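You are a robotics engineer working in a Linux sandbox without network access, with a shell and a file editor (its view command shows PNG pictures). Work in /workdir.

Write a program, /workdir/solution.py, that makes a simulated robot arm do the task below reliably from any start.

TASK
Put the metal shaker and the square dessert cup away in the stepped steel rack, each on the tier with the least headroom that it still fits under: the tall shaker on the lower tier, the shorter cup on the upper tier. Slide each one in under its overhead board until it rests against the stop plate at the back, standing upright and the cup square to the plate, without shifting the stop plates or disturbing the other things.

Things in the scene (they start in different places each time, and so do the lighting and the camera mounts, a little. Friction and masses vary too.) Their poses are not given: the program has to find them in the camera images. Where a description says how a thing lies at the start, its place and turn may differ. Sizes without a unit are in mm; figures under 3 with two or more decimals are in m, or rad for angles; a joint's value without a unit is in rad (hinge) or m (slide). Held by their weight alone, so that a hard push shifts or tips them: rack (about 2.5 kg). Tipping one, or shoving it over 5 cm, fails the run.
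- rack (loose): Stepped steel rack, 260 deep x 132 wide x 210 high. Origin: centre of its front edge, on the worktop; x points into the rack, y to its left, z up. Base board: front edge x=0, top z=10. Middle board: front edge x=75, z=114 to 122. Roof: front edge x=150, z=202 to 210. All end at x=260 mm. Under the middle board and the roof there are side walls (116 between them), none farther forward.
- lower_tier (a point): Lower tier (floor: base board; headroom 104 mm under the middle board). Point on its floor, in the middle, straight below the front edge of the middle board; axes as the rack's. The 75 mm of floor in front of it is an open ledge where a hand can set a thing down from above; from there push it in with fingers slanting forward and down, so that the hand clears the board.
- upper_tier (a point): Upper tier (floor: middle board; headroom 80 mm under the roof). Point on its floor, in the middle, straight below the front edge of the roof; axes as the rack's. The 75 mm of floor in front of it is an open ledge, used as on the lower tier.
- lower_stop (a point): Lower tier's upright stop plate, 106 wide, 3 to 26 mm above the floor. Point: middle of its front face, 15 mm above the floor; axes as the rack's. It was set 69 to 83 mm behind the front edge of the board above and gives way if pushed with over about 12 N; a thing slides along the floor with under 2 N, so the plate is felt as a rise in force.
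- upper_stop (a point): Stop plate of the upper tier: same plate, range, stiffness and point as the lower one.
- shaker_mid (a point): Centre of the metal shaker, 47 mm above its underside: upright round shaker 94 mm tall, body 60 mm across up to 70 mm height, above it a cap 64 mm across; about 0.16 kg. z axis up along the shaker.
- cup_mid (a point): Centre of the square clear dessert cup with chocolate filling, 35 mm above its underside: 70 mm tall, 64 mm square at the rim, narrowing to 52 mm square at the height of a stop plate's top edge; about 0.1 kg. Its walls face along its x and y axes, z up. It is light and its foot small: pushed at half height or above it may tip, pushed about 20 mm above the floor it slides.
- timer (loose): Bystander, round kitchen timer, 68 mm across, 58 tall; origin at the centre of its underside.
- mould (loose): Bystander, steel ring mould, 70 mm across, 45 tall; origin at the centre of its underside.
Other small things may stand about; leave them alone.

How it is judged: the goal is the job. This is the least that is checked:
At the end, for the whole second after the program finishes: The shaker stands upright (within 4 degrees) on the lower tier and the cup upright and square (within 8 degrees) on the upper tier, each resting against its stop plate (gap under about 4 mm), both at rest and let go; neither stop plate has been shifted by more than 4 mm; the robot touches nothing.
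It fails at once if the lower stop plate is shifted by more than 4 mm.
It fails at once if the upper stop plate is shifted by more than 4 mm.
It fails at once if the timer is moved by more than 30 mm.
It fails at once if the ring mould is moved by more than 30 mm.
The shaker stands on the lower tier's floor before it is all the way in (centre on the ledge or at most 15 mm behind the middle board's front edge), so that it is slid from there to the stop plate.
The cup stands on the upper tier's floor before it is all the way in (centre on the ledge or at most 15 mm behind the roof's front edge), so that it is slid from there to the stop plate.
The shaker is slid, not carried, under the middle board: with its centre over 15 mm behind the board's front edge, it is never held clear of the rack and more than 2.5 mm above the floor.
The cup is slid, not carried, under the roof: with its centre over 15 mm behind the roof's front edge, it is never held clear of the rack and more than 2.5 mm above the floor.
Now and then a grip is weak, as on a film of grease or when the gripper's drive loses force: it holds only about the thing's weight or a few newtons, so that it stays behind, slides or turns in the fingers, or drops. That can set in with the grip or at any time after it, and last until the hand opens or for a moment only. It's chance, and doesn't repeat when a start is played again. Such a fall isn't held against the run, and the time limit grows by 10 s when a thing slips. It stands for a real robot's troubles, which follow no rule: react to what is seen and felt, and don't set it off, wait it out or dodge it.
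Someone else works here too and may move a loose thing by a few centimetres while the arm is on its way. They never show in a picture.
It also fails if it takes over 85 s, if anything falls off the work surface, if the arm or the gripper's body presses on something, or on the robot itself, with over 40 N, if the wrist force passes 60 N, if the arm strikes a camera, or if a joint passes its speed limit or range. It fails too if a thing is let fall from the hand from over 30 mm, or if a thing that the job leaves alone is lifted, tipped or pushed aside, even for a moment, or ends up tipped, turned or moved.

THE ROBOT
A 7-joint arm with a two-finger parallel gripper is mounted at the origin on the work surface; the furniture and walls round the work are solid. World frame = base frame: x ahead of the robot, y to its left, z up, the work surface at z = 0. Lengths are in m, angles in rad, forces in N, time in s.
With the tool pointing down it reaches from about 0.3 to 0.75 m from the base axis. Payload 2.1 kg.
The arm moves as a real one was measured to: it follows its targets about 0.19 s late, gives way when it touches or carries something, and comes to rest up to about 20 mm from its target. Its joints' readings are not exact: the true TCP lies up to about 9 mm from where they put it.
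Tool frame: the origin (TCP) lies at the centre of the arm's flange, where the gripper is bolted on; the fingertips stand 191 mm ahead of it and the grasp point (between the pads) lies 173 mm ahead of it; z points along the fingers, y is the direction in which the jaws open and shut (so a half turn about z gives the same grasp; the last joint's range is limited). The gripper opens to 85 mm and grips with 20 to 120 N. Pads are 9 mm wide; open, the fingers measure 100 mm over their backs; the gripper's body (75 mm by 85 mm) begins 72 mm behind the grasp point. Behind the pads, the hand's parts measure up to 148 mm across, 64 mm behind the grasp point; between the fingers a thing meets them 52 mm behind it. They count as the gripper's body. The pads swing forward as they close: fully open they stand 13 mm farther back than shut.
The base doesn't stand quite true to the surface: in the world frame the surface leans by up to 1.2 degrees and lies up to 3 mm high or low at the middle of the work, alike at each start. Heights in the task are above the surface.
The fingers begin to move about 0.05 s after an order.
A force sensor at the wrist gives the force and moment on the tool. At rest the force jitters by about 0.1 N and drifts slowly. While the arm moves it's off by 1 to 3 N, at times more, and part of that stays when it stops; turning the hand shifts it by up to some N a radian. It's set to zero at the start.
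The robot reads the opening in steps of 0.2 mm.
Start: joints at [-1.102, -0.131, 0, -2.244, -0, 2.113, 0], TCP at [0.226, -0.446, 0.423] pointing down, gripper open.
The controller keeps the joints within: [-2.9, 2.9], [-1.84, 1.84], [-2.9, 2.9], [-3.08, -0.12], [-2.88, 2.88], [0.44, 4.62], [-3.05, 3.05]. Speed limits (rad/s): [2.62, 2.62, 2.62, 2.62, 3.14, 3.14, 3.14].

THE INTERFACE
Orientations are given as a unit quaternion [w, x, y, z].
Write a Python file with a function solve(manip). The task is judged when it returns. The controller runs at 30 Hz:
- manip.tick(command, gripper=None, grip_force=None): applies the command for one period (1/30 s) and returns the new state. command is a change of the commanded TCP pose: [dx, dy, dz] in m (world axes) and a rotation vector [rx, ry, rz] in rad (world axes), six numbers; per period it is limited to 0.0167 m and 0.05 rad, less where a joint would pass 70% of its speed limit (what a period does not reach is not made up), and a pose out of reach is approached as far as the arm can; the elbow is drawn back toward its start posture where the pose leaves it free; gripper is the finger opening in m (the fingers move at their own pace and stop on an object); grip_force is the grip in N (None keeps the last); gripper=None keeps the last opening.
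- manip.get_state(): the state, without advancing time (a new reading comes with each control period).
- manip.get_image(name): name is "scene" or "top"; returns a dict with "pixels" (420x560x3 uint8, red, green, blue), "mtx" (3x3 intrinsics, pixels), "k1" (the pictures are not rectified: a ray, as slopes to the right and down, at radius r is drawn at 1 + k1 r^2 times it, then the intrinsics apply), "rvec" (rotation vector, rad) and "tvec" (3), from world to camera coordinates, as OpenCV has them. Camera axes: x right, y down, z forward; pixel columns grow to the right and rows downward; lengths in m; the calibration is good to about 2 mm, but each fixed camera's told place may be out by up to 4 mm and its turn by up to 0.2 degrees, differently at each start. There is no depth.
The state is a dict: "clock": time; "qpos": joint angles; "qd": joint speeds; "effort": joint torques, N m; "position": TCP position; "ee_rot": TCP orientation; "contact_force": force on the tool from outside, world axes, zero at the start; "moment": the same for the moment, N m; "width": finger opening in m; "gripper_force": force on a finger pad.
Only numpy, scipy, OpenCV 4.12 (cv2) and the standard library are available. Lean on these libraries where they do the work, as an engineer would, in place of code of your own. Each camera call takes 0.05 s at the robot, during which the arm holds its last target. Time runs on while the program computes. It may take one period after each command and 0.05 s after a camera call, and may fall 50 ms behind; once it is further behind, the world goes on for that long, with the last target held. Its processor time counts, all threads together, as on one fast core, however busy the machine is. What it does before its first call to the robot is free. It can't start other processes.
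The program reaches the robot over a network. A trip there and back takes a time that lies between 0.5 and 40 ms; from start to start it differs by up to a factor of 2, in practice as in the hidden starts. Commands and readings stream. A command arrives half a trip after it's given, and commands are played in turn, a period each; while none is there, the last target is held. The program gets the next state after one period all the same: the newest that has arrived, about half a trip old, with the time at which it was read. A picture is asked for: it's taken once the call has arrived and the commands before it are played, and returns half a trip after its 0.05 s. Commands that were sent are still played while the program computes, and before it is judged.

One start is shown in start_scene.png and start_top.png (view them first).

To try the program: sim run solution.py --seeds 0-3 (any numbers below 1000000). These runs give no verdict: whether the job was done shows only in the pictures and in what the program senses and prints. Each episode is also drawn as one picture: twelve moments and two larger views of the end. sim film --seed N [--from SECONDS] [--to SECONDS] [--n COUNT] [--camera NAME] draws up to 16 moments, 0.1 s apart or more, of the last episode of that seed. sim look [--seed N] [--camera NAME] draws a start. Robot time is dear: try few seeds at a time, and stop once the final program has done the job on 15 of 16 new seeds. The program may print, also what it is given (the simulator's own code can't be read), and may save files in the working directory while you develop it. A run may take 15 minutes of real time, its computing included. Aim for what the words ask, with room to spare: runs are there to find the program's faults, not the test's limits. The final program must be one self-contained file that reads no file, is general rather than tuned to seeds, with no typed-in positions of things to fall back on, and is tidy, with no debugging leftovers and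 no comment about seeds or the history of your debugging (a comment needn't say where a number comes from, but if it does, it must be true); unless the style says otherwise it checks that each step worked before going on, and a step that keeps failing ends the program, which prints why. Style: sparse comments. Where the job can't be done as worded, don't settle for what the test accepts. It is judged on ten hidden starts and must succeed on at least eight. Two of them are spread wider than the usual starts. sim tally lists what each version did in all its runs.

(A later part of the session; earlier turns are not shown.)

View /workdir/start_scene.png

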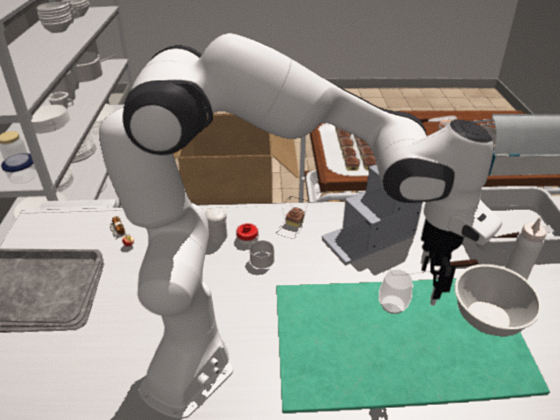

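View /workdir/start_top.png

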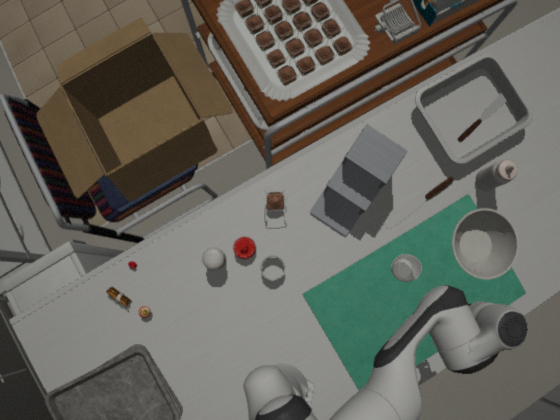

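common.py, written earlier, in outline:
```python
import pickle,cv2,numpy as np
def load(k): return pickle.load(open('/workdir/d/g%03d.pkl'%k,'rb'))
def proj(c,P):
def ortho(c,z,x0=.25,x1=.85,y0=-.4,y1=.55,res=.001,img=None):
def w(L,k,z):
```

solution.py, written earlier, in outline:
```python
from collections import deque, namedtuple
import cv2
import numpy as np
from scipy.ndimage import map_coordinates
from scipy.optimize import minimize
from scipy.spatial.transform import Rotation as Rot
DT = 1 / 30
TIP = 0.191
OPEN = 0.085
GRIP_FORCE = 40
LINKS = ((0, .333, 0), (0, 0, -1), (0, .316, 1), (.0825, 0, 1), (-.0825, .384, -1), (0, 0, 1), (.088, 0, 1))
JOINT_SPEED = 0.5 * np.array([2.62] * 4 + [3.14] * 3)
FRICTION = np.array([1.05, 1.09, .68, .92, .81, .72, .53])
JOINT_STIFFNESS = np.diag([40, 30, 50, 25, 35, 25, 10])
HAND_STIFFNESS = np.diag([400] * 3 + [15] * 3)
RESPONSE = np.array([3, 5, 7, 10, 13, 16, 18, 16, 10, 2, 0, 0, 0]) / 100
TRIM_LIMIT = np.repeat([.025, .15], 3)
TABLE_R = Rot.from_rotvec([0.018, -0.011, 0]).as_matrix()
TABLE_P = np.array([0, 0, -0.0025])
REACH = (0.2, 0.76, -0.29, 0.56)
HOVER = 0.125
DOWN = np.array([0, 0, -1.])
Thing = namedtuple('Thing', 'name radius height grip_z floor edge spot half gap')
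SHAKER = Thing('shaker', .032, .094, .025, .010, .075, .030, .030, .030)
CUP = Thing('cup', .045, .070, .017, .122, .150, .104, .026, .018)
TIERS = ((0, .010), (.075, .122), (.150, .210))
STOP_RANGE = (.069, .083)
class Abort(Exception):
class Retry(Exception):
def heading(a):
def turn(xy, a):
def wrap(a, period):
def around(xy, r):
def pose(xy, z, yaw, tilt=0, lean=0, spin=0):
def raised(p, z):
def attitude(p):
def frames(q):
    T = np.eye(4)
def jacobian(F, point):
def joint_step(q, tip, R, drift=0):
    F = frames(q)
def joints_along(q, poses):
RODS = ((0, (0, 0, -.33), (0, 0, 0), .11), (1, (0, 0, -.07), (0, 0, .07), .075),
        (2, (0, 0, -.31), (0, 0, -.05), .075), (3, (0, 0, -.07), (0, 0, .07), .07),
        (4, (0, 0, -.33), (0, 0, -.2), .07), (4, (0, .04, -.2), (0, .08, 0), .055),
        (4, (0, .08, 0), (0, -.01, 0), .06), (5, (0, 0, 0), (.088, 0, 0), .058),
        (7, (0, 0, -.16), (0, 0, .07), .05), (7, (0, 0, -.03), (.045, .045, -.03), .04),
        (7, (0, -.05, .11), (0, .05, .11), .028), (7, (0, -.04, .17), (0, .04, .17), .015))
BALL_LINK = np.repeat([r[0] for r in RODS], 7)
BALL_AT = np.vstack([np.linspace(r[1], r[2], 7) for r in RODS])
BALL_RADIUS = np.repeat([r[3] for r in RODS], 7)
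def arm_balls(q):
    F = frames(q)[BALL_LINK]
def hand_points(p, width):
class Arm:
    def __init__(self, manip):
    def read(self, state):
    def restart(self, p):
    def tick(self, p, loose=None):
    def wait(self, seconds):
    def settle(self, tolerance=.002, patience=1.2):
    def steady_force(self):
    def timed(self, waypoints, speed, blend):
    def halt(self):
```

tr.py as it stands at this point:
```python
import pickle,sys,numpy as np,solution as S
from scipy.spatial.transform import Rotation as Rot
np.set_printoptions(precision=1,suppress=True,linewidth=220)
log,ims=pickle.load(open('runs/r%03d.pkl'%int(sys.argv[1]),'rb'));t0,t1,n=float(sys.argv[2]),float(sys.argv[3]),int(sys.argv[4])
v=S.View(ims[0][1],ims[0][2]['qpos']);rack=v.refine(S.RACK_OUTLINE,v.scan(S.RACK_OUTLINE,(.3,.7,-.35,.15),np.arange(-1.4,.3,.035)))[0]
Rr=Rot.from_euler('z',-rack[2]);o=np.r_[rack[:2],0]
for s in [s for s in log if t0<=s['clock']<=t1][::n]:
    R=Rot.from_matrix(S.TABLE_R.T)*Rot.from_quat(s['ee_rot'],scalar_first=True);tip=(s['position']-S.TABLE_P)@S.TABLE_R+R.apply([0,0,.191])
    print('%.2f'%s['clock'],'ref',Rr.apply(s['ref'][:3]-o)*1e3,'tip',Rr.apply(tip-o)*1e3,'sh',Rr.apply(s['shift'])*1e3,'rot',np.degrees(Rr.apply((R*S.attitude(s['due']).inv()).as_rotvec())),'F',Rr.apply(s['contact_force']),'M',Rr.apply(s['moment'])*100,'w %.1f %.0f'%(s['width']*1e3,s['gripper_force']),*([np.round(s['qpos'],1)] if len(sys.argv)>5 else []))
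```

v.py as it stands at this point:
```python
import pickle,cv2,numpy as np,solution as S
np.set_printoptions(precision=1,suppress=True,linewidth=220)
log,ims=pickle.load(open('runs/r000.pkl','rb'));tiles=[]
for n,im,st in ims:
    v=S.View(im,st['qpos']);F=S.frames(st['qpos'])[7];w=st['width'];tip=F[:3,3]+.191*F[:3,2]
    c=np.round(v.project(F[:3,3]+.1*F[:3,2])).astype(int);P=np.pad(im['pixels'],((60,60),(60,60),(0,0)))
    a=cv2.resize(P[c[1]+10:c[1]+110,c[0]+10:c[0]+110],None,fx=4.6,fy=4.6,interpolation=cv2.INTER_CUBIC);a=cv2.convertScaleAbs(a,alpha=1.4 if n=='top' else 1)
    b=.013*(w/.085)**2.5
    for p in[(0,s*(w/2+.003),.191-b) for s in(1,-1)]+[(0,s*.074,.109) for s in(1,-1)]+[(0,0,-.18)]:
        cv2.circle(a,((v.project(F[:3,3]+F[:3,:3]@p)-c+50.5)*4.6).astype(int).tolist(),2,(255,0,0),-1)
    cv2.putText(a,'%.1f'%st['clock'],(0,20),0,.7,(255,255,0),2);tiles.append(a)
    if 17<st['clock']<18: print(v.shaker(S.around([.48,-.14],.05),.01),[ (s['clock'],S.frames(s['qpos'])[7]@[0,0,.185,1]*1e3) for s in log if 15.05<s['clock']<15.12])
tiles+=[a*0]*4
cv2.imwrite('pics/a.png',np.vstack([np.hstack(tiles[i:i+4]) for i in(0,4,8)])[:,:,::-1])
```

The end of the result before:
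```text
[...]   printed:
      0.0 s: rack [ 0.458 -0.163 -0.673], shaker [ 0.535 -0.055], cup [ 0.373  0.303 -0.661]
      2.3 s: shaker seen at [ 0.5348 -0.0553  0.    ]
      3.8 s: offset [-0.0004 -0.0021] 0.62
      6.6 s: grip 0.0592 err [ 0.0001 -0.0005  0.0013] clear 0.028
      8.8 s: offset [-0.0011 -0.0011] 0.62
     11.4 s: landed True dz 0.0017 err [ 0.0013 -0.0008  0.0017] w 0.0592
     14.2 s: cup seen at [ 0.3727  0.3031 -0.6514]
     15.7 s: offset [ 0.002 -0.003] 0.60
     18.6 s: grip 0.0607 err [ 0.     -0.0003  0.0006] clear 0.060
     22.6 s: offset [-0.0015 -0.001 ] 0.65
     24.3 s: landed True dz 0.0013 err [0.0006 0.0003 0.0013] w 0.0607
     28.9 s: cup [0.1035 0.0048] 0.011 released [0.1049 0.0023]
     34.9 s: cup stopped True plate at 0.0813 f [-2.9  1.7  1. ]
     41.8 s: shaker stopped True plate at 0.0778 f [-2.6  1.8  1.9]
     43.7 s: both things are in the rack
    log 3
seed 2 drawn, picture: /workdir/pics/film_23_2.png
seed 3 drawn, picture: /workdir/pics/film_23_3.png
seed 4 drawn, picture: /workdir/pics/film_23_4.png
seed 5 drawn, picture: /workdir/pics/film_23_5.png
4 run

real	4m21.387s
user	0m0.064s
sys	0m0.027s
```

```bash
cd /workdir; python3 tr.py 1 2.4 7 3; python3 tr.py 4 1.8 3 3; sim film --seed 2 --from 4 --to 7.5 --n 8 --camera scene; cat > sh.py <<'E'
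import pickle,cv2,sys,numpy as np
log,ims=pickle.load(open('runs/r%03d.pkl'%int(sys.argv[1]),'rb'));t=[]
for n,im,st in ims:
    a=im['pixels'][90:370,110:430] if n=='top' else im['pixels'][70:350,140:460]
    a=cv2.convertScaleAbs(cv2.resize(a,None,fx=1.5,fy=1.5,interpolation=cv2.INTER_CUBIC),alpha=1.3 if n=='top' else 1);cv2.putText(a,'%.1f'%st['clock'],(0,20),0,.7,(255,255,0),2);t.append(a)
if len(sys.argv)>2: t=[t[int(i)] for i in sys.argv[2:]]
t+=[a*0]*(-len(t)%4)
cv2.imwrite('pics/a.png',np.vstack([np.hstack(t[i:i+4]) for i in range(0,len(t),4)])[:,:,::-1])
E
python3 sh.py 1
```

View /workdir/pics/a.png

```text
2.41 ref [-26.3 -16.  125. ] tip [-29.7 -17.6 129.8] sh [-0.3  0.1  0.4] rot [-0.2  0.6  0.2] F [-0.7 -0.4 -0.6] M [ 1.  -3.9  2.5] w 85.0 0
2.51 ref [-26.3 -16.  125. ] tip [-30.3 -17.3 123.9] sh [0.1 0.2 0.4] rot [-0.2  1.   0.1] F [ 0.2 -0.7 -0.5] M [-1.  -2.6  0.7] w 85.0 0
2.79 ref [-28.2 -13.8 125. ] tip [-25.8 -15.4 122.5] sh [0.3 0.3 0.7] rot [0.1 0.3 0.1] F [ 0.2 -0.6 -0.2] M [-1.3 -4.3  0.8] w 85.0 0
2.89 ref [-36.   -5.2 125. ] tip [-26.  -14.9 122.6] sh [0.3 0.2 0.9] rot [0.1 0.3 0.1] F [ 0.2 -1.4 -0.3] M [ -5.  -10.2   0.7] w 85.0 0
2.99 ref [-49.7  10.  125. ] tip [-29.4 -11.6 122.6] sh [0.3 0.1 1.1] rot [0.1 0.3 0. ] F [ 1.6 -1.8  0.1] M [-10.3 -11.2   2.1] w 85.0 0
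3.09 ref [-69.2  31.7 125. ] tip [-37.3  -3.  122.6] sh [0.2 0.1 1.2] rot [0.1 0.3 0. ] F [ 0.7 -1.1 -0.1] M [ -8.6 -10.1   1.5] w 85.0 0
3.19 ref [-92.6  57.7 125. ] tip [-49.8  11.3 122.7] sh [0.2 0.1 1.3] rot [0.1 0.3 0. ] F [ 1.  -2.3 -0. ] M [ -9.3 -12.2   1.5] w 85.0 0
3.29 ref [-116.    83.7  125. ] tip [-67.   31.5 123.4] sh [0.2 0.1 1.3] rot [ 0.2  0.3 -0. ] F [ 1.9 -1.6 -0.8] M [-4.  -9.8  1.3] w 85.0 0
3.39 ref [-138.5  108.8  123.8] tip [-87.9  54.9 123.6] sh [0.2 0.1 1.3] rot [0.2 0.3 0.1] F [ 0.8 -1.3  0.9] M [ 0.8 -9.1  1.3] w 85.0 0
3.49 ref [-155.8  128.   119. ] tip [-110.8   78.6  123.3] sh [0.2 0.1 1.3] rot [-0.1  0.   0.3] F [-0.4 -0.9  0.4] M [ 2.5 -5.8  1.7] w 85.0 0
3.59 ref [-167.3  140.7  114.3] tip [-133.7  101.1  122.2] sh [0.2 0.1 1.3] rot [-0.1 -0.3  0.4] F [-0.1 -0.2  0.4] M [6.3 1.8 1.9] w 85.0 0
3.69 ref [-172.8  146.9  109.5] tip [-152.9  119.3  120.3] sh [0.2 0.1 1.3] rot [-0.2 -0.4  0.4] F [-0.4 -0.8  1. ] M [7.  6.3 0.8] w 85.0 0
3.79 ref [-173.4  147.6  106. ] tip [-165.5  132.2  117.4] sh [0.3 0.2 1.3] rot [-0.1 -0.6  0.4] F [-1.5 -0.1  0.5] M [8.8 9.1 1. ] w 85.0 0
3.89 ref [-173.4  147.6  106. ] tip [-171.2  139.4  113.1] sh [0.5 0.3 1.3] rot [-0.1 -0.6  0.4] F [-0.6 -0.1  0.5] M [5.2 0.9 0.5] w 85.0 0
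3.99 ref [-173.4  147.6  106. ] tip [-174.5  142.4  108.8] sh [0.6 0.6 1.2] rot [-0.3 -0.2  0.3] F [-0.1  0.1 -0.2] M [3.6 0.9 1.4] w 85.0 0
4.09 ref [-173.4  147.6  106. ] tip [-175.8  144.   106.2] sh [0.8 1.1 1.2] rot [-0.6  0.2  0.3] F [ 0.6 -0.6 -0.1] M [ 2.6 -1.5  0.5] w 85.0 0
4.28 ref [-176.7  146.2  106. ] tip [-173.8  146.9  104. ] sh [1.  1.3 1.2] rot [-0.2  0.2  0.1] F [ 0.3 -0.3  0.2] M [ 1.9 -5.6  1.1] w 85.0 0
4.38 ref [-178.3  145.5  106. ] tip [-173.9  146.9  103.6] sh [1.  1.4 1.5] rot [-0.2  0.2  0. ] F [ 0.8 -0.8  0.2] M [-0.5 -9.8  1.3] w 85.0 0
4.48 ref [-178.3  145.5  106. ] tip [-176.2  146.5  103.8] sh [1.1 1.4 1.7] rot [-0.1  0.3  0.1] F [-0.7 -1.1  0.1] M [-2.2  0.9  0.6] w 85.0 0
4.58 ref [-178.3  145.5  106. ] tip [-177.   147.3  104.6] sh [1.1 1.4 1.9] rot [-0.   0.3  0.1] F [ 0.  -0.7  0.3] M [-0.8 -3.2  0.9] w 85.0 0
4.68 ref [-178.3  145.5  105. ] tip [-177.7  147.6  105.1] sh [1.  1.2 1.9] rot [0.  0.3 0.1] F [ 0.3 -0.8  0.4] M [ 2.2 -3.3  0.5] w 85.0 0
4.78 ref [-178.3  145.5  101. ] tip [-178.3  146.8  105. ] sh [1.  1.  1.9] rot [-0.   0.2  0.1] F [ 0.4 -0.1 -0. ] M [ 3.5 -4.1  1.3] w 85.0 0
4.88 ref [-178.3  145.5   95. ] tip [-178.4  145.5  103.4] sh [1.  0.9 1.9] rot [-0.1  0.1  0. ] F [ 0.7 -0.6  0.5] M [ 0.1 -3.9  1. ] w 85.0 0
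4.98 ref [-178.3  145.5   89. ] tip [-178.2  144.3  100.4] sh [1.  0.9 1.9] rot [-0.1 -0.1  0. ] F [ 0.2 -1.1 -0.8] M [-0.3 -2.9  1. ] w 85.0 0
5.08 ref [-178.3  145.5   83. ] tip [-178.2  143.8   96.3] sh [1.  1.  1.9] rot [-0.1 -0.2 -0. ] F [ 0.3 -0.7 -0.5] M [-1.4 -3.3  1.3] w 85.0 0
5.18 ref [-178.3  145.5   77. ] tip [-178.1  144.    91.3] sh [1.  1.2 1.9] rot [-0.1 -0.2 -0. ] F [ 0.3 -1.1 -0.3] M [-0.7 -2.4  1.2] w 85.0 0
5.28 ref [-178.3  145.5   71. ] tip [-178.   144.8   85.8] sh [1.  1.3 1.9] rot [-0.1 -0.2  0. ] F [ 0.1 -0.7  0.3] M [ 0.7 -2.5  1.2] w 85.0 0
5.38 ref [-178.3  145.5   65. ] tip [-177.9  145.5   79.8] sh [0.9 1.3 1.9] rot [-0.1 -0.2  0. ] F [-0.5 -0.7  0.4] M [-0.9 -3.7  0.7] w 85.0 1
5.48 ref [-176.9  146.9   78.7] tip [-174.9  149.7   78.8] sh [0.9 1.2 1.9] rot [ 0.7 -0.7  0. ] F [-1.1 -1.3  7.8] M [12.2 -6.4  2.3] w 85.0 4
5.58 ref [-176.9  146.9   78.7] tip [-173.9  151.4   78.7] sh [0.6 0.9 1.9] rot [ 0.9 -1.   0. ] F [-1.1 -1.3  6.7] M [ 12.5 -11.3   1.5] w 85.0 3
5.68 ref [-176.9  146.9   79.7] tip [-174.8  150.5   79.2] sh [0.3 0.4 1.9] rot [ 0.6 -0.7  0. ] F [ 0.1 -1.1  4.1] M [-0.2 -2.5  1.3] w 85.0 2
5.78 ref [-176.9  146.9   83.7] tip [-175.7  149.    79.6] sh [0.1 0.1 1.8] rot [ 0.3 -0.4 -0.1] F [-0.3 -1.1  2.8] M [-6.   1.7  1.1] w 85.0 1
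5.88 ref [-176.9  146.9   90.7] tip [-176.9  146.9   80.3] sh [ 0.1 -0.   1.8] rot [-0.  -0.1 -0.2] F [ 0.8 -0.9 -0.1] M [ 0.  -2.8  0.7] w 85.0 0
5.98 ref [-176.9  146.9  100.7] tip [-177.5  145.5   81.9] sh [0.1 0.  1.8] rot [-0.2  0.1 -0.2] F [ 0.1 -0.7 -0.5] M [ 0.1 -3.9  1. ] w 85.0 0
6.08 ref [-176.9  146.9  111.3] tip [-177.8  144.8   86. ] sh [0.1 0.2 1.8] rot [-0.4  0.2 -0.2] F [-0.3 -1.4 -0.7] M [ 0.2 -4.7  0.4] w 85.0 0
6.18 ref [-176.9  146.9  118.9] tip [-177.5  145.2   93.6] sh [0.2 0.3 1.8] rot [-0.4  0.3 -0.2] F [-0.4 -0.4 -0.4] M [ 1.2 -4.5  0.6] w 85.0 0
6.28 ref [-176.9  146.9  123.4] tip [-176.7  146.3  102.8] sh [0.2 0.3 1.8] rot [-0.4  0.2 -0.2] F [ 0.4 -1.  -0.3] M [ 3.  -5.1  0.8] w 85.0 0
6.38 ref [-176.9  146.9  125. ] tip [-176.2  146.7  111.4] sh [0.1 0.4 1.9] rot [-0.3 -0.  -0.2] F [-0.1 -0.5 -0.4] M [ 3.4 -5.1  0.1] w 85.0 0
6.48 ref [-182.4  148.8  125. ] tip [-176.3  146.4  117.7] sh [0.1 0.4 2. ] rot [-0.2 -0.2 -0.1] F [-0.2 -0.6  0.4] M [-6.   0.6  0.4] w 85.0 0
6.58 ref [-196.1  153.6  125. ] tip [-176.9  148.4  121.6] sh [0.1 0.4 2.2] rot [ 0.2 -0.4 -0.1] F [ 1.7 -1.1 -0.2] M [ -2.5 -12.2   0.4] w 85.0 0
6.68 ref [-216.2  160.5  125. ] tip [-184.2  150.6  122.7] sh [0.  0.2 2.4] rot [ 0.2 -0.2 -0.1] F [ 0.8 -1.  -1. ] M [ -2.4 -10.4   2.1] w 85.0 0
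6.78 ref [-236.7  167.6  125. ] tip [-197.4  153.9  123.2] sh [0.  0.2 2.4] rot [-0.   0.1 -0.1] F [ 1.2 -0.3 -0.6] M [-1.8 -8.6  1.9] w 85.0 0
6.88 ref [-251.8  172.9  125. ] tip [-213.6  159.5  123.7] sh [0.  0.2 2.5] rot [-0.1  0.2 -0. ] F [ 1.6 -0.9  1.1] M [-2.7 -8.3  1.7] w 85.0 0
6.98 ref [-258.5  175.2  125. ] tip [-231.1  166.3  124. ] sh [0.  0.2 2.5] rot [-0.1  0.1  0.1] F [ 0.7 -0.4  0.8] M [ 3.6 -0.1  1. ] w 85.0 0
1.82 ref [-145.4  -23.3  237.8] tip [-122.6  -92.1  236.9] sh [-0.6 -0.2  0.4] rot [0.7 0.3 0.4] F [ 0.  -0.2 -0.4] M [-4.5  0.7 -0.1] w 85.0 0
1.92 ref [-155.4   10.2  237.8] tip [-133.4  -59.3  237.4] sh [-0.7 -0.2  0.4] rot [0.6 0.1 0.3] F [ 0.6 -0.9 -2. ] M [-6.   4.3 -0.1] w 85.0 0
2.02 ref [-165.4   43.8  237.8] tip [-143.5  -26.3  237.8] sh [-0.7 -0.2  0.4] rot [ 0.6 -0.1  0.3] F [-1.8  0.5  1.4] M [-4.6  1.7 -0.2] w 85.0 0
2.12 ref [-174.1   73.   233.2] tip [-154.8    6.   236.6] sh [-0.7 -0.2  0.4] rot [0.5 0.  0.2] F [-1.3 -1.2  0.7] M [-3.6  2.2 -1. ] w 85.0 0
2.22 ref [-180.3   93.8  219.9] tip [-164.9   37.   235.4] sh [-0.7 -0.2  0.5] rot [ 0.4 -0.3  0.2] F [-0.4  0.2  1.1] M [3.5 4.3 0.7] w 85.0 0
2.32 ref [-184.1  106.2  197.9] tip [-173.3   63.6  230.6] sh [-0.6 -0.2  0.5] rot [ 0.3 -0.7  0.2] F [0.5 1.1 0.8] M [8.1 7.8 0.2] w 85.0 0
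2.42 ref [-185.3  110.2  169.8] tip [-179.3   83.7  219.8] sh [-0.6 -0.2  0.5] rot [ 0.  -1.2  0.3] F [-1.1 -0.2  3.3] M [ 5.6  9.7 -0.7] w 85.0 0
2.52 ref [-185.3  110.2  146.2] tip [-182.7   97.9  202. ] sh [-0.6 -0.2  0.5] rot [-0.  -1.4  0.2] F [-1.7  0.2  1.2] M [8.4 7.8 0.7] w 85.0 0
2.62 ref [-185.3  110.2  131.3] tip [-185.1  105.3  179.5] sh [-0.6 -0.1  0.5] rot [ 0.1 -1.2  0.1] F [-1.   0.7 -1.4] M [ 2.2  7.2 -0.1] w 85.0 0
2.72 ref [-185.3  110.2  125.1] tip [-186.4  108.   157.8] sh [-0.6 -0.1  0.5] rot [ 0.2 -0.7  0.1] F [-0.4  0.7 -1. ] M [ 1.1  5.4 -0.5] w 85.0 0
2.82 ref [-185.3  110.2  125. ] tip [-186.7  108.8  140.3] sh [-0.6 -0.   0.5] rot [ 0.2 -0.2  0.1] F [-0.8 -0.3 -1.3] M [-5.   3.4  0.2] w 85.0 0
2.92 ref [-185.3  110.2  125. ] tip [-189.1  108.9  129.7] sh [-0.4  0.   0.5] rot [-0.1  0.8  0.1] F [-0.9 -0.  -1.5] M [-1.7  4.5  0.1] w 85.0 0
picture: /workdir/pics/part_0_2.png
```

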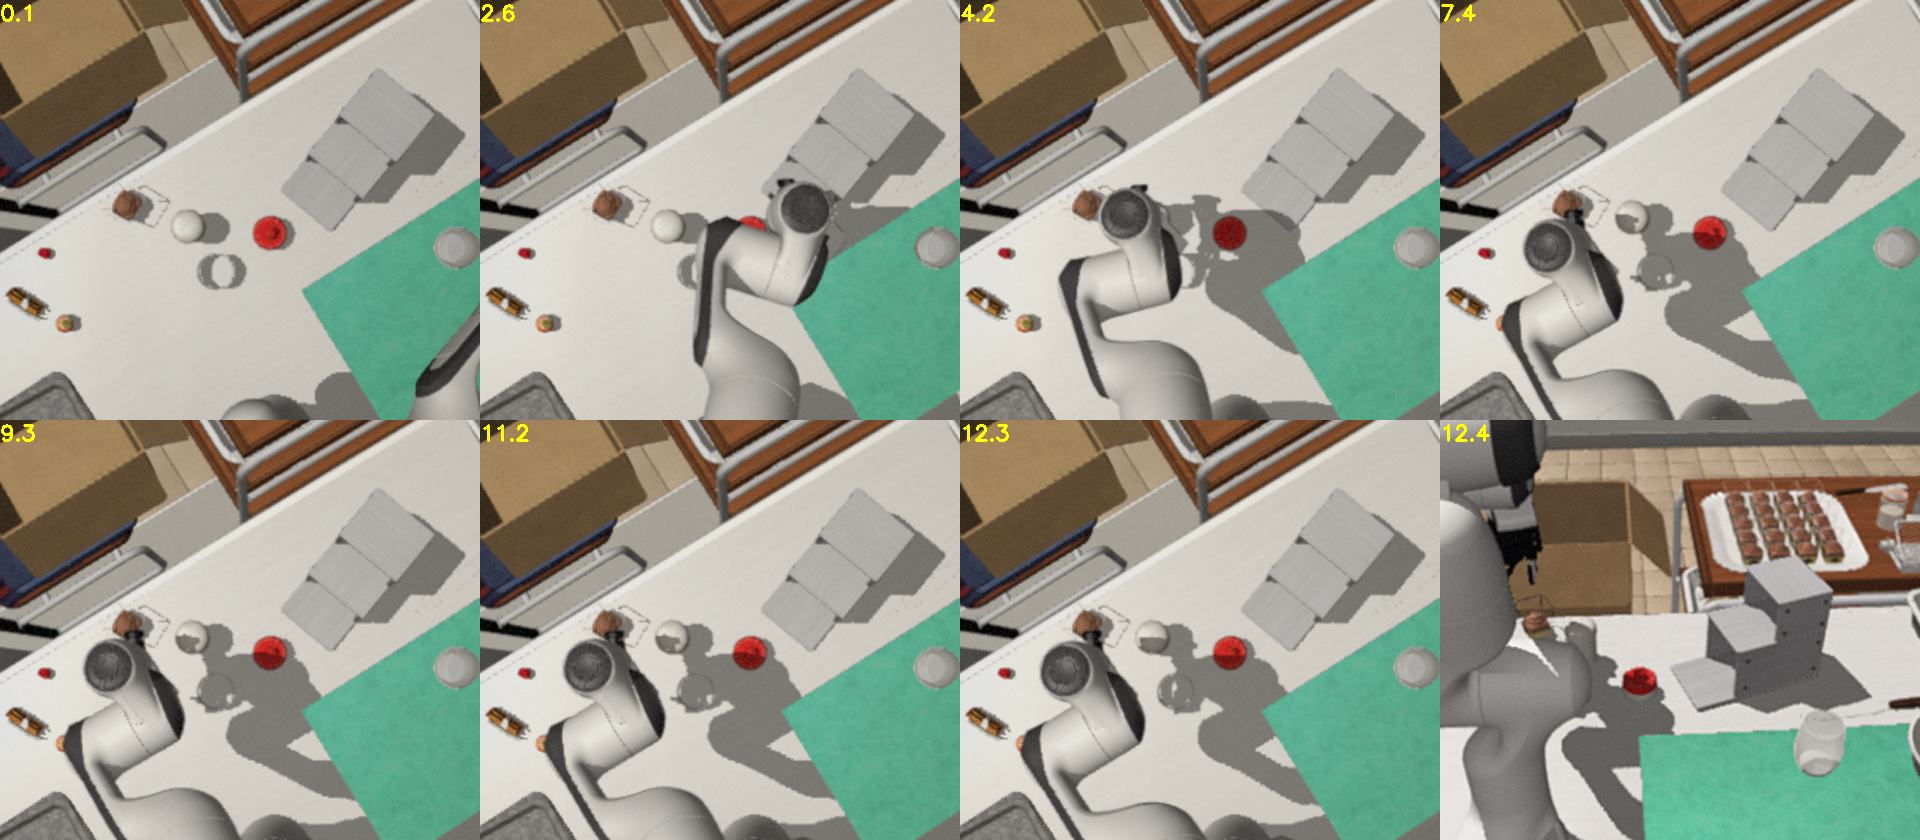

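```bash
cd /workdir; cat > v.py <<'E'
from common import *
import solution as S
np.set_printoptions(precision=0,suppress=True,linewidth=220)
data=stills()
log,ims=pickle.load(open('runs/r001.pkl','rb'));data+=[(im,st['qpos']) for n,im,st in ims[3:7]]
V=[S.View(*d) for d in data]
def cands(v,box,r0,drop,fl,cap):
    step, pad = .002, 22
    log, rgb, grey, free = v.plan(np.add(box, pad * step * np.array([-1, 1, -1, 1])), .085, step,v.log, v.rgb, v.grey, v.free)
    h, w = (int(n) - 2 * pad for n in log.shape)
    dim,out=0,0
    for x, y in S.heading(np.arange(24) * np.pi / 12) / step:
        inner, rim, outer = (cv2.getRectSubPix(log, (w, h), (pad + (w - 1) / 2 + r * y, pad + (h - 1) / 2 + r * x)) for r in (r0, .029, .036))
        dim += np.log(np.clip(inner - rim, 0, cap) + fl) / 24;out += np.clip((outer - rim) / .06, 0, 1) / 24
    score = (np.exp(dim) - fl)/cap * (.7 + .6 * out)
    score *= ((cv2.blur(grey, (41, 41)) > .75) & (cv2.blur(free, (31, 31)) > .9))[pad:-pad, pad:-pad]
    r = np.hypot(*np.mgrid[-16:17, -16:17]) * step;found=[]
    for _ in range(4):
        i, j = np.unravel_index(score.argmax(), score.shape);patch = rgb[pad + i - 16:pad + i + 17, pad + j - 16:pad + j + 17]
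        warmth = np.median((patch[..., 0] - patch[..., 2])[(r > .018) & (r < .028)]);speckle = np.std(patch.mean(2)[r < .013])
        cl = np.percentile(np.abs(cv2.Laplacian(np.log(patch.mean(2) + .1), -1, ksize=3))[r < .024], drop)
        found.append((score[i,j],warmth,speckle,cl,box[0] + i * step, box[2] + j * step));cv2.circle(score, (int(j), int(i)), 20, 0, -1)
    return np.array(found)
truth=[v.shaker(S.REACH)[0][:2] for v in V[:76]]+[np.array([.426,.147])]*4
for P in((.017,50,.01,.12),(.023,50,.01,.08),(.023,40,.02,.08)):
    T=[];O=[]
    for v,t in zip(V,truth):
        c=cands(v,S.REACH,*P);m=np.hypot(*(c[:,4:]-t).T)<.012
        T.append(c[m][0] if m.any() else np.zeros(6));O+=list(c[~m])
    T=np.array(T)*[100,1000,1000,100,1e3,1e3];O=np.array(O)*[100,1000,1000,100,1e3,1e3]
    print(P,'true pct\n',np.percentile(T[:76,:4],[0,5,50,100],axis=0).T,'\nshadowed\n',T[76:])
    like=lambda X:X[:,0]*np.interp(X[:,1],[5,20],[.7,1])*np.interp(X[:,2],[4,9],[.6,1])*np.interp(X[:,3],[9,16],[1,.3])
    print('true',np.sort(like(T))[:8],'others\n',np.c_[O,like(O)][np.argsort(-like(O))[:8]],'\njunk clutter',np.percentile(O[O[:,2]>25,3],[0,10,50,90]))
E
OMP_NUM_THREADS=1 python3 v.py
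```

```text
(0.017, 50, 0.01, 0.12) true pct
 [[ 69.  76. 112. 130.]
 [ 13.  25.  32. 131.]
 [  6.  10.  20.  85.]
 [  3.   3.   4.   6.]] 
shadowed
 [[ 85.  29. 164.  10. 428. 142.]
 [ 71.  30. 175.  10. 428. 142.]
 [ 76.  28. 175.   9. 428. 142.]
 [ 66.  29. 183.   7. 430. 146.]]
true [64. 64. 66. 69. 69. 73. 75. 76.] others
 [[104.   7.  17.   8. 394. 106.  76.]
 [ 91.  -2.  11.   2. 400.  20.  63.]
 [109.   3.   7.   6. 304. 138.  62.]
 [ 59.  19.  91.   8. 454. 510.  58.]
 [ 56.  28.  27.   9. 462. 550.  56.]
 [ 58.  17. 101.   7. 440. 528.  55.]
 [ 57.  18.  12.   8. 424. 534.  55.]
 [ 56.  19.  33.   8. 462. 526.  55.]] 
junk clutter [ 5. 12. 16. 19.]
(0.023, 50, 0.01, 0.08) true pct
 [[ 78.  80. 112. 130.]
 [ 13.  25.  32. 131.]
 [  7.  10.  20.  69.]
 [  2.   3.   4.   6.]] 
shadowed
 [[ 69.  30. 173.   9. 428. 144.]
 [ 70.  30. 183.   9. 428. 144.]
 [ 75.  29. 182.   9. 428. 144.]
 [ 56.  28. 188.   7. 428. 144.]]
true [56. 66. 67. 74. 75. 78. 79. 79.] others
 [[ 95.  -2.  11.   2. 400.  20.  66.]
 [ 98.   1.   7.   2. 308.  48.  55.]
 [105.   2.   5.   3. 354. -18.  52.]
 [116.   1.   4.   2. 348. -36.  51.]
 [ 51.  38.  66.   8. 462. 526.  51.]
 [ 69.   7.  18.   8. 396. 106.  51.]
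 [103.  11.   3.   2. 392. -22.  50.]
 [ 55.  15.  71.   9. 438. 522.  50.]] 
junk clutter [ 3.  7. 13. 18.]
(0.023, 40, 0.02, 0.08) true pct
 [[ 78.  81. 112. 130.]
 [ 13.  25.  32. 131.]
 [  7.  10.  20.  69.]
 [  2.   2.   3.   4.]] 
shadowed
 [[ 72.  29. 164.   7. 428. 142.]
 [ 73.  30. 183.   7. 428. 144.]
 [ 77.  29. 182.   6. 428. 144.]
 [ 62.  29. 194.   5. 428. 146.]]
true [62. 72. 73. 75. 77. 78. 79. 81.] others
 [[ 77.  52.  15.  10. 494. 524.  71.]
 [ 69.  59.  13.   9. 500. 558.  69.]
 [ 71.  58.  20.   9. 522. 508.  68.]
 [ 95.  -2.  11.   2. 400.  20.  66.]
 [ 73.  50.  24.  10. 486. 524.  66.]
 [ 74.  53.  14.  10. 496. 540.  64.]
 [ 64.  70.  18.   8. 512. 520.  64.]
 [ 72.  61.  19.  10. 494. 546.  63.]] 
junk clutter [ 2.  4.  9. 14.]
```

```bash
cd /workdir; cat > v.py <<'E'
import pickle,cv2,numpy as np,solution as S
rows=[]
for k in(0,2,3,4):
  log,ims=pickle.load(open('runs/r%03d.pkl'%k,'rb'));tiles=[]
  for n,im,st in ims[-3:]:
    v=S.View(im,st['qpos']);F=S.frames(st['qpos'])[7];w=st['width']
    c=np.round(v.project(F[:3,3]+.15*F[:3,2])).astype(int)
    a=cv2.resize(im['pixels'][c[1]-26:c[1]+26,c[0]-26:c[0]+26],None,fx=9,fy=9,interpolation=cv2.INTER_CUBIC);a=cv2.convertScaleAbs(a,alpha=1.4 if n=='top' else 1)
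    for p in[(x,s*(w/2),z) for s in(1,-1) for x in(-.0045,.0045) for z in(.1905,.153)]:
        cv2.circle(a,((v.project(F[:3,3]+F[:3,:3]@p)-c+26.5)*9).astype(int).tolist(),2,(255,0,0),-1)
    tiles.append(a)
  rows.append(np.vstack(tiles))
cv2.imwrite('pics/a.png',np.hstack(rows)[:,:,::-1])
E
python3 v.py; python3 tr.py 3 29 43 6
```

View /workdir/pics/a.png

```text
29.02 ref [ 21.1   0.1 188.8] tip [ 18.5  -0.8 188.2] sh [-0.1 -0.   5.2] rot [ 0.3  1.  -0.6] F [-0.7 -0.9 -0.4] M [  6.1 117.3  -6.7] w 18.0 0
29.22 ref [ 33.7   1.2 175.5] tip [ 19.6  -0.2 187.6] sh [0.2 0.1 5.5] rot [ 0.1  0.9 -0.1] F [-0.7 -0.6  0.2] M [  5.4 113.3  -4.6] w 18.0 0
29.42 ref [ 52.1   2.3 153. ] tip [ 29.1  -1.9 180.1] sh [0.3 0.2 5.6] rot [0.  0.4 0.1] F [-0.4 -1.6 -0.3] M [  4.  112.4  -7.8] w 18.0 0
29.62 ref [ 60.2   2.3 141.4] tip [ 43.   -1.5 162.1] sh [0.4 0.4 5.7] rot [-0.1  0.4 -0. ] F [-0.5 -0.9  0.1] M [  4.8 114.9  -7.7] w 18.0 0
29.82 ref [ 60.4   2.3 141. ] tip [ 52.4   1.9 145.2] sh [0.8 0.7 5.7] rot [-0.2  0.9 -0.2] F [-0.8 -0.9 -0.9] M [  8.1 118.4  -5.5] w 18.0 0
30.02 ref [ 60.4   2.3 141. ] tip [ 58.3   1.9 139.6] sh [1.8 0.7 5.7] rot [-0.2  1.  -0.1] F [-0.3 -1.  -0.1] M [  5.3 113.8  -4.9] w 18.0 0
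30.22 ref [ 60.4   2.3 141. ] tip [ 59.4   1.3 139.2] sh [2.  0.9 6.1] rot [-0.2  1.  -0.1] F [-0.6 -0.8  0.1] M [  6.7 112.1  -5. ] w 18.0 0
30.42 ref [ 60.4   2.3 141. ] tip [ 59.3   2.7 139.5] sh [2.2 1.  6.4] rot [-0.2  0.9 -0. ] F [-0.7 -0.8 -0.3] M [  7.1 114.7  -4.9] w 18.0 0
30.62 ref [ 64.2   2.3 141. ] tip [ 59.6   2.7 139.8] sh [2.3 0.9 6.7] rot [-0.1  0.8 -0. ] F [-0.6 -0.5  0.1] M [  6.9 115.1  -4.4] w 18.0 0
30.82 ref [ 73.2   2.3 141. ] tip [ 64.1   0.3 142.4] sh [2.3 1.  6.8] rot [-0.1  0.4 -0.2] F [-0.5 -0.8  0.3] M [  6.4 114.2  -7.5] w 18.0 0
31.02 ref [ 82.2   2.3 141. ] tip [ 71.7   0.3 144.2] sh [2.3 1.4 6.4] rot [-0.2  0.  -0.2] F [-0.3 -0.9  0.2] M [  6.  116.5  -6.6] w 18.0 0
31.22 ref [ 91.2   2.3 141. ] tip [ 79.7   2.8 142.9] sh [2.3 1.6 5.9] rot [-0.1  0.1 -0. ] F [-0.5 -1.6 -0.5] M [  6.8 115.   -6.8] w 18.0 0
31.42 ref [100.2   2.3 141. ] tip [ 88.5   3.2 142.1] sh [2.3 1.4 5.7] rot [-0.   0.2  0. ] F [-1.3 -0.4 -0.3] M [  5.8 116.1  -6.2] w 18.0 0
31.62 ref [109.2   2.3 141. ] tip [ 97.5   2.7 142.1] sh [2.3 1.3 5.5] rot [ 0.   0.1 -0. ] F [-1.  -1.4 -0.5] M [  4.6 117.4  -8.2] w 18.0 0
31.82 ref [118.2   2.3 141. ] tip [106.3   2.8 142.1] sh [2.3 1.3 5.3] rot [ 0.1  0.1 -0. ] F [-1.1 -0.9  0. ] M [  4.3 114.3  -7.5] w 18.0 0
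32.02 ref [127.2   2.3 141. ] tip [115.4   2.8 142. ] sh [2.3 1.2 5.1] rot [ 0.2  0.1 -0.1] F [-1.2 -0.5  0.5] M [  4.7 114.2  -7.6] w 18.0 0
32.22 ref [136.2   2.3 141. ] tip [124.3   2.4 141.7] sh [2.3 1.1 5. ] rot [ 0.3  0.1 -0.2] F [-1.  -0.3  0.1] M [  6.1 114.7  -6.9] w 18.0 0
32.42 ref [145.2   2.3 141. ] tip [133.4   1.8 141.5] sh [2.3 1.2 4.9] rot [ 0.2  0.1 -0.2] F [-1.2 -1.1  0. ] M [  4.8 114.1  -8.2] w 18.0 0
32.62 ref [154.2   2.3 141. ] tip [142.5   1.3 141.5] sh [2.3 1.3 4.8] rot [ 0.2  0.1 -0.3] F [-0.9 -0.5  0.4] M [  5.3 114.   -8.4] w 18.0 0
32.82 ref [159.1   2.3 141. ] tip [151.5   0.9 141.4] sh [2.3 1.5 4.7] rot [ 0.1  0.1 -0.3] F [-0.4 -0.8 -0.4] M [  5.9 114.7  -6.8] w 18.0 0
33.02 ref [161.5   2.3 141. ] tip [156.6   2.1 140.7] sh [2.3 1.7 4.7] rot [ 0.2 -0.  -0.3] F [-1.2 -0.8 -0. ] M [  3.4 115.4  -9.9] w 18.0 0
33.22 ref [163.9   2.3 141. ] tip [159.8   2.4 140.6] sh [2.3 1.7 4.8] rot [ 0.2 -0.  -0.3] F [-0.8 -0.8  0. ] M [  5.3 116.   -6.9] w 18.0 0
33.42 ref [166.3   2.3 141. ] tip [162.    1.8 140.8] sh [2.3 1.7 4.8] rot [ 0.2  0.1 -0.2] F [-0.9 -1.6 -0.2] M [  6.8 123.8  -5.6] w 18.0 0
33.62 ref [168.7   2.3 141. ] tip [164.3   2.1 140.8] sh [2.3 1.8 4.9] rot [ 0.2  0.  -0.3] F [-1.  -1.  -0.3] M [  4.7 119.5  -9.1] w 18.0 0
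33.82 ref [171.1   2.3 141. ] tip [166.8   2.2 140.7] sh [2.3 1.8 4.9] rot [ 0.1 -0.  -0.2] F [-0.6 -1.1 -0.3] M [  7.8 120.4  -6.4] w 18.0 0
34.02 ref [173.5   2.3 141. ] tip [169.2   2.2 140.8] sh [2.3 1.9 5. ] rot [ 0.2 -0.  -0.3] F [-1.  -0.8  0.6] M [  4.6 117.7  -7.3] w 18.0 0
34.22 ref [175.9   2.3 141. ] tip [171.6   2.1 140.8] sh [2.3 1.9 5. ] rot [ 0.1  0.  -0.2] F [-1.  -0.8  0.3] M [  6.7 121.4  -6.8] w 18.0 0
34.42 ref [178.3   2.3 141. ] tip [174.    2.2 140.7] sh [2.3 2.  5. ] rot [ 0.1 -0.  -0.2] F [-1.3 -1.2 -0.4] M [  5.  118.4  -9.3] w 18.0 0
34.62 ref [180.7   2.3 141. ] tip [176.3   2.3 140.8] sh [2.3 2.  5.1] rot [ 0.1  0.  -0.1] F [-0.9 -0.7 -0.3] M [  6.9 122.3  -7.9] w 18.0 0
34.82 ref [183.1   2.3 141. ] tip [177.4   2.6 140.7] sh [2.3 2.  5.1] rot [ 0.1  0.1 -0.1] F [-3.6 -1.3  1. ] M [ -3.7 129.4 -27.5] w 18.0 1
35.02 ref [174.1   2.5 141.2] tip [177.5   2.6 140.8] sh [2.3 1.9 5.2] rot [ 0.1  0.1 -0.1] F [-5.2 -1.   1.3] M [ -4.  144.5 -28.8] w 18.0 2
35.22 ref [152.7   2.5 144.2] tip [172.2   5.7 138.9] sh [2.3 1.8 5.3] rot [0.  0.3 0.2] F [ 0.3 -0.6 -0.8] M [  6.5 114.6  -5.8] w 18.0 0
35.42 ref [123.2   2.4 149. ] tip [155.3   7.9 138.7] sh [2.4 1.3 5.7] rot [-0.1  0.5  0.5] F [-0.1 -0.1  0.4] M [  5.2 115.7  -2.7] w 18.0 0
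35.62 ref [ 96.5   2.3 160.8] tip [130.3   5.8 144.3] sh [2.5 1.  6. ] rot [0.  0.8 0.5] F [-1.  -1.7 -0.2] M [  4.2 116.1  -6.8] w 18.0 0
35.82 ref [ 74.3   2.3 176.5] tip [103.8   5.7 157.1] sh [2.5 0.8 6.1] rot [0.1 0.8 0.3] F [ 0.2 -1.2 -0.4] M [  4.5 115.8  -5.6] w 18.0 0
36.02 ref [ 66.5   2.3 182. ] tip [ 81.8   5.3 172.1] sh [2.4 0.6 6. ] rot [0.  0.3 0.3] F [-0.7 -0.1 -0.4] M [  5.9 116.5  -3.6] w 18.0 0
36.22 ref [ 52.5   4.1 175.5] tip [ 68.7   3.  180. ] sh [2.2 0.3 6. ] rot [ 0.4 -0.1 -0. ] F [ 0.6 -1.8  0.4] M [  2.7 110.8  -9.4] w 29.9 0
36.42 ref [ 18.5   8.5 159.6] tip [ 48.7   6.4 172.8] sh [2.2 0.2 6.1] rot [ 1.1  0.6 -0.6] F [ 1.  -0.5 -0.8] M [  5.2 108.1  -5.1] w 30.0 0
36.62 ref [-13.2  12.5 140.2] tip [ 19.6  11.1 158.4] sh [2.2 0.1 6.2] rot [ 0.7  1.  -0.4] F [-0.1 -2.4  1.2] M [  7.5 103.9  -5.4] w 30.0 0
36.82 ref [-21.5  13.4 106.7] tip [ -8.4  14.4 139.8] sh [2.1 0.  6.2] rot [0.1 0.4 0.7] F [ 0.1 -2.1  0.5] M [  8.8 103.   -5.7] w 30.0 0
37.02 ref [-15.7  12.1  67.6] tip [-18.8  11.8 115.2] sh [ 2.1 -0.   6.2] rot [-0.2 -0.4  0.9] F [-0.  -1.6  1.5] M [ 7.5 99.3 -5. ] w 30.0 0
37.22 ref [-8.6 10.6 44.9] tip [-19.8   6.1  81.2] sh [2.1 0.1 6.2] rot [-0.3 -0.5  0.5] F [-0.5 -1.5  1. ] M [  5.4 108.1 -10.5] w 30.0 0
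37.42 ref [-7.8 10.4 43. ] tip [-15.8   7.7  53.5] sh [2.3 0.6 6.2] rot [-0.5  0.5  0. ] F [ 0.3 -1.9  0.2] M [  8.4 106.5  -7.5] w 30.0 0
37.62 ref [-7.8 10.4 43. ] tip [-10.2  11.4  43.7] sh [3.2 0.8 5.9] rot [-0.4  0.7  0.2] F [-0.5 -1.3  0.2] M [10.  98.8 -4.2] w 30.0 0
37.82 ref [-7.1 10.3 43. ] tip [-7.3  9.6 42.2] sh [3.3 0.8 6. ] rot [-0.2  0.3  0.1] F [ 0.3 -1.4  0.7] M [ 8.4 96.8 -3.7] w 30.0 0
38.02 ref [ 0.4  9.6 43. ] tip [-6.   9.5 42.9] sh [3.3 0.9 6.1] rot [-0.2  0.2  0.1] F [-0.7 -1.3  0.3] M [ 10.8 104.3  -4.7] w 30.0 0
38.22 ref [ 9.3  8.8 43. ] tip [ 0.9  7.5 45. ] sh [3.4 1.2 6. ] rot [ 0.   0.  -0.1] F [ 0.  -2.   0.1] M [  8.3 102.3  -9.5] w 30.0 0
38.42 ref [18.3  8.  42.8] tip [ 9.1  7.6 45.5] sh [3.4 1.6 5.6] rot [ 0.2 -0.1 -0.1] F [ 0.2 -1.4 -0.2] M [  9.2 103.3  -6. ] w 30.0 0
38.62 ref [27.1  7.8 41.1] tip [17.3  8.6 44.4] sh [3.4 1.6 5.2] rot [ 0.2 -0.2 -0. ] F [-0.1 -1.6  0.3] M [  9.6 103.1  -6.2] w 30.0 0
38.82 ref [35.9  7.8 39.2] tip [25.6  9.1 43. ] sh [3.4 1.5 5. ] rot [ 0.2 -0.3  0.1] F [-0.5 -2.   0.6] M [  6.3 100.8  -9.8] w 30.0 0
39.02 ref [44.6  7.8 37.2] tip [34.2  8.6 41.2] sh [3.3 1.3 4.7] rot [ 0.1 -0.3  0.1] F [-0.5 -1.6  0.4] M [ 6.5 99.4 -9. ] w 30.0 0
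39.22 ref [53.4  7.8 35.2] tip [42.9  8.3 39.1] sh [3.3 1.2 4.5] rot [ 0.1 -0.2  0.1] F [-0.8 -1.6  1. ] M [  5.5 100.2 -10.1] w 30.0 0
39.42 ref [62.2  7.8 33.2] tip [51.6  8.3 36.7] sh [3.2 1.2 4.3] rot [ 0.1 -0.2  0. ] F [-0.2 -2.1  0.7] M [  6.1 100.9  -8.7] w 30.0 0
39.62 ref [71.   7.8 31.2] tip [60.3  8.3 34.5] sh [3.2 1.1 4.1] rot [ 0.1 -0.2  0. ] F [-0.5 -0.8  0.9] M [  5.4 100.7 -10.5] w 30.0 0
39.82 ref [79.1  7.8 29.4] tip [69.   8.1 32.4] sh [3.2 1.  3.9] rot [ 0.  -0.2  0. ] F [-1.  -1.7  0.3] M [  5.6 100.3  -8.6] w 30.0 0
40.02 ref [81.5  7.8 29. ] tip [76.5  7.8 30.3] sh [3.2 1.  3.8] rot [ 0.1 -0.2 -0.2] F [-0.7 -1.6  0.9] M [ 5.6 97.6 -9.1] w 30.0 0
40.22 ref [83.9  7.8 29. ] tip [79.8  8.3 29.4] sh [3.2 1.  3.7] rot [ 0.  -0.2 -0.2] F [-0.5 -1.5  0.7] M [  5.9 100.4 -10.5] w 30.0 0
40.42 ref [86.3  7.8 29. ] tip [82.8  7.9 29.4] sh [3.2 0.9 3.6] rot [ 0.1 -0.1 -0.1] F [-0.4 -1.8  0.8] M [  6.7 100.2  -7.8] w 30.0 0
40.62 ref [88.7  7.8 29. ] tip [85.3  7.2 29.4] sh [3.2 1.  3.6] rot [-0.  -0.1 -0.2] F [-0.6 -1.4  0.5] M [  7.  102.1  -8.2] w 30.0 0
40.82 ref [91.1  7.8 29. ] tip [87.8  7.2 29.2] sh [3.2 1.1 3.5] rot [-0.  -0.1 -0.2] F [-0.6 -1.7  1. ] M [  5.7  99.6 -10. ] w 30.0 0
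41.02 ref [93.5  7.8 29. ] tip [90.2  6.9 29.2] sh [3.2 1.2 3.5] rot [-0.  -0.1 -0.2] F [-0.2 -1.7  0.6] M [  5.7 100.3  -7.6] w 30.0 0
41.22 ref [95.9  7.8 29. ] tip [92.7  7.  29.3] sh [3.2 1.4 3.4] rot [ 0.  -0.1 -0.2] F [-0.8 -1.4  0.4] M [  6.3 100.4  -8.8] w 30.0 0
41.42 ref [98.3  7.8 29. ] tip [94.9  7.2 29.1] sh [3.2 1.5 3.4] rot [-0.  -0.1 -0.2] F [-1.5 -1.4  1.2] M [  0.2 104.8 -17.9] w 30.0 1
41.62 ref [100.7   7.8  29. ] tip [95.4  7.3 28.9] sh [3.2 1.7 3.4] rot [ 0.   0.  -0.1] F [-2.9 -1.8  2.1] M [ -6.  115.5 -26.3] w 30.0 1
41.82 ref [93.9  7.3 29.3] tip [95.7  7.3 29. ] sh [3.2 1.7 3.4] rot [ 0.1  0.  -0.2] F [-3.9 -1.8  2.5] M [-10.5 127.8 -35.7] w 30.0 2
42.02 ref [75.8  7.5 32. ] tip [91.7  8.9 27.7] sh [3.2 1.7 3.5] rot [-0.1  0.1  0.1] F [ 0.1 -1.8  0.5] M [ 8.7 99.2 -5.5] w 30.0 0
42.22 ref [46.5  7.8 37.5] tip [75.8 11.2 26.1] sh [3.3 1.4 3.8] rot [-0.1  0.4  0.4] F [ 0.6 -2.  -0.2] M [  8.9 101.5  -3.5] w 30.0 0
42.42 ref [20.2  8.7 50.1] tip [51.7 10.4 31.1] sh [3.4 1.2 4.2] rot [-0.1  0.8  0.3] F [ 0.6 -1.4 -1.4] M [  9.3 103.6  -6.2] w 30.0 0
42.62 ref [-1.2  9.7 65.4] tip [25.4 12.8 44.1] sh [3.5 1.  4.5] rot [0.1 0.9 0.3] F [-0.2 -1.2 -0. ] M [  7.7 101.4  -6.1] w 30.0 0
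42.82 ref [-7.6 10.  71. ] tip [ 4.8 13.2 59.2] sh [3.6 0.6 4.6] rot [0.2 0.6 0.3] F [-0.6 -1.6 -0.2] M [  8.5 103.1  -4.9] w 30.0 0
```

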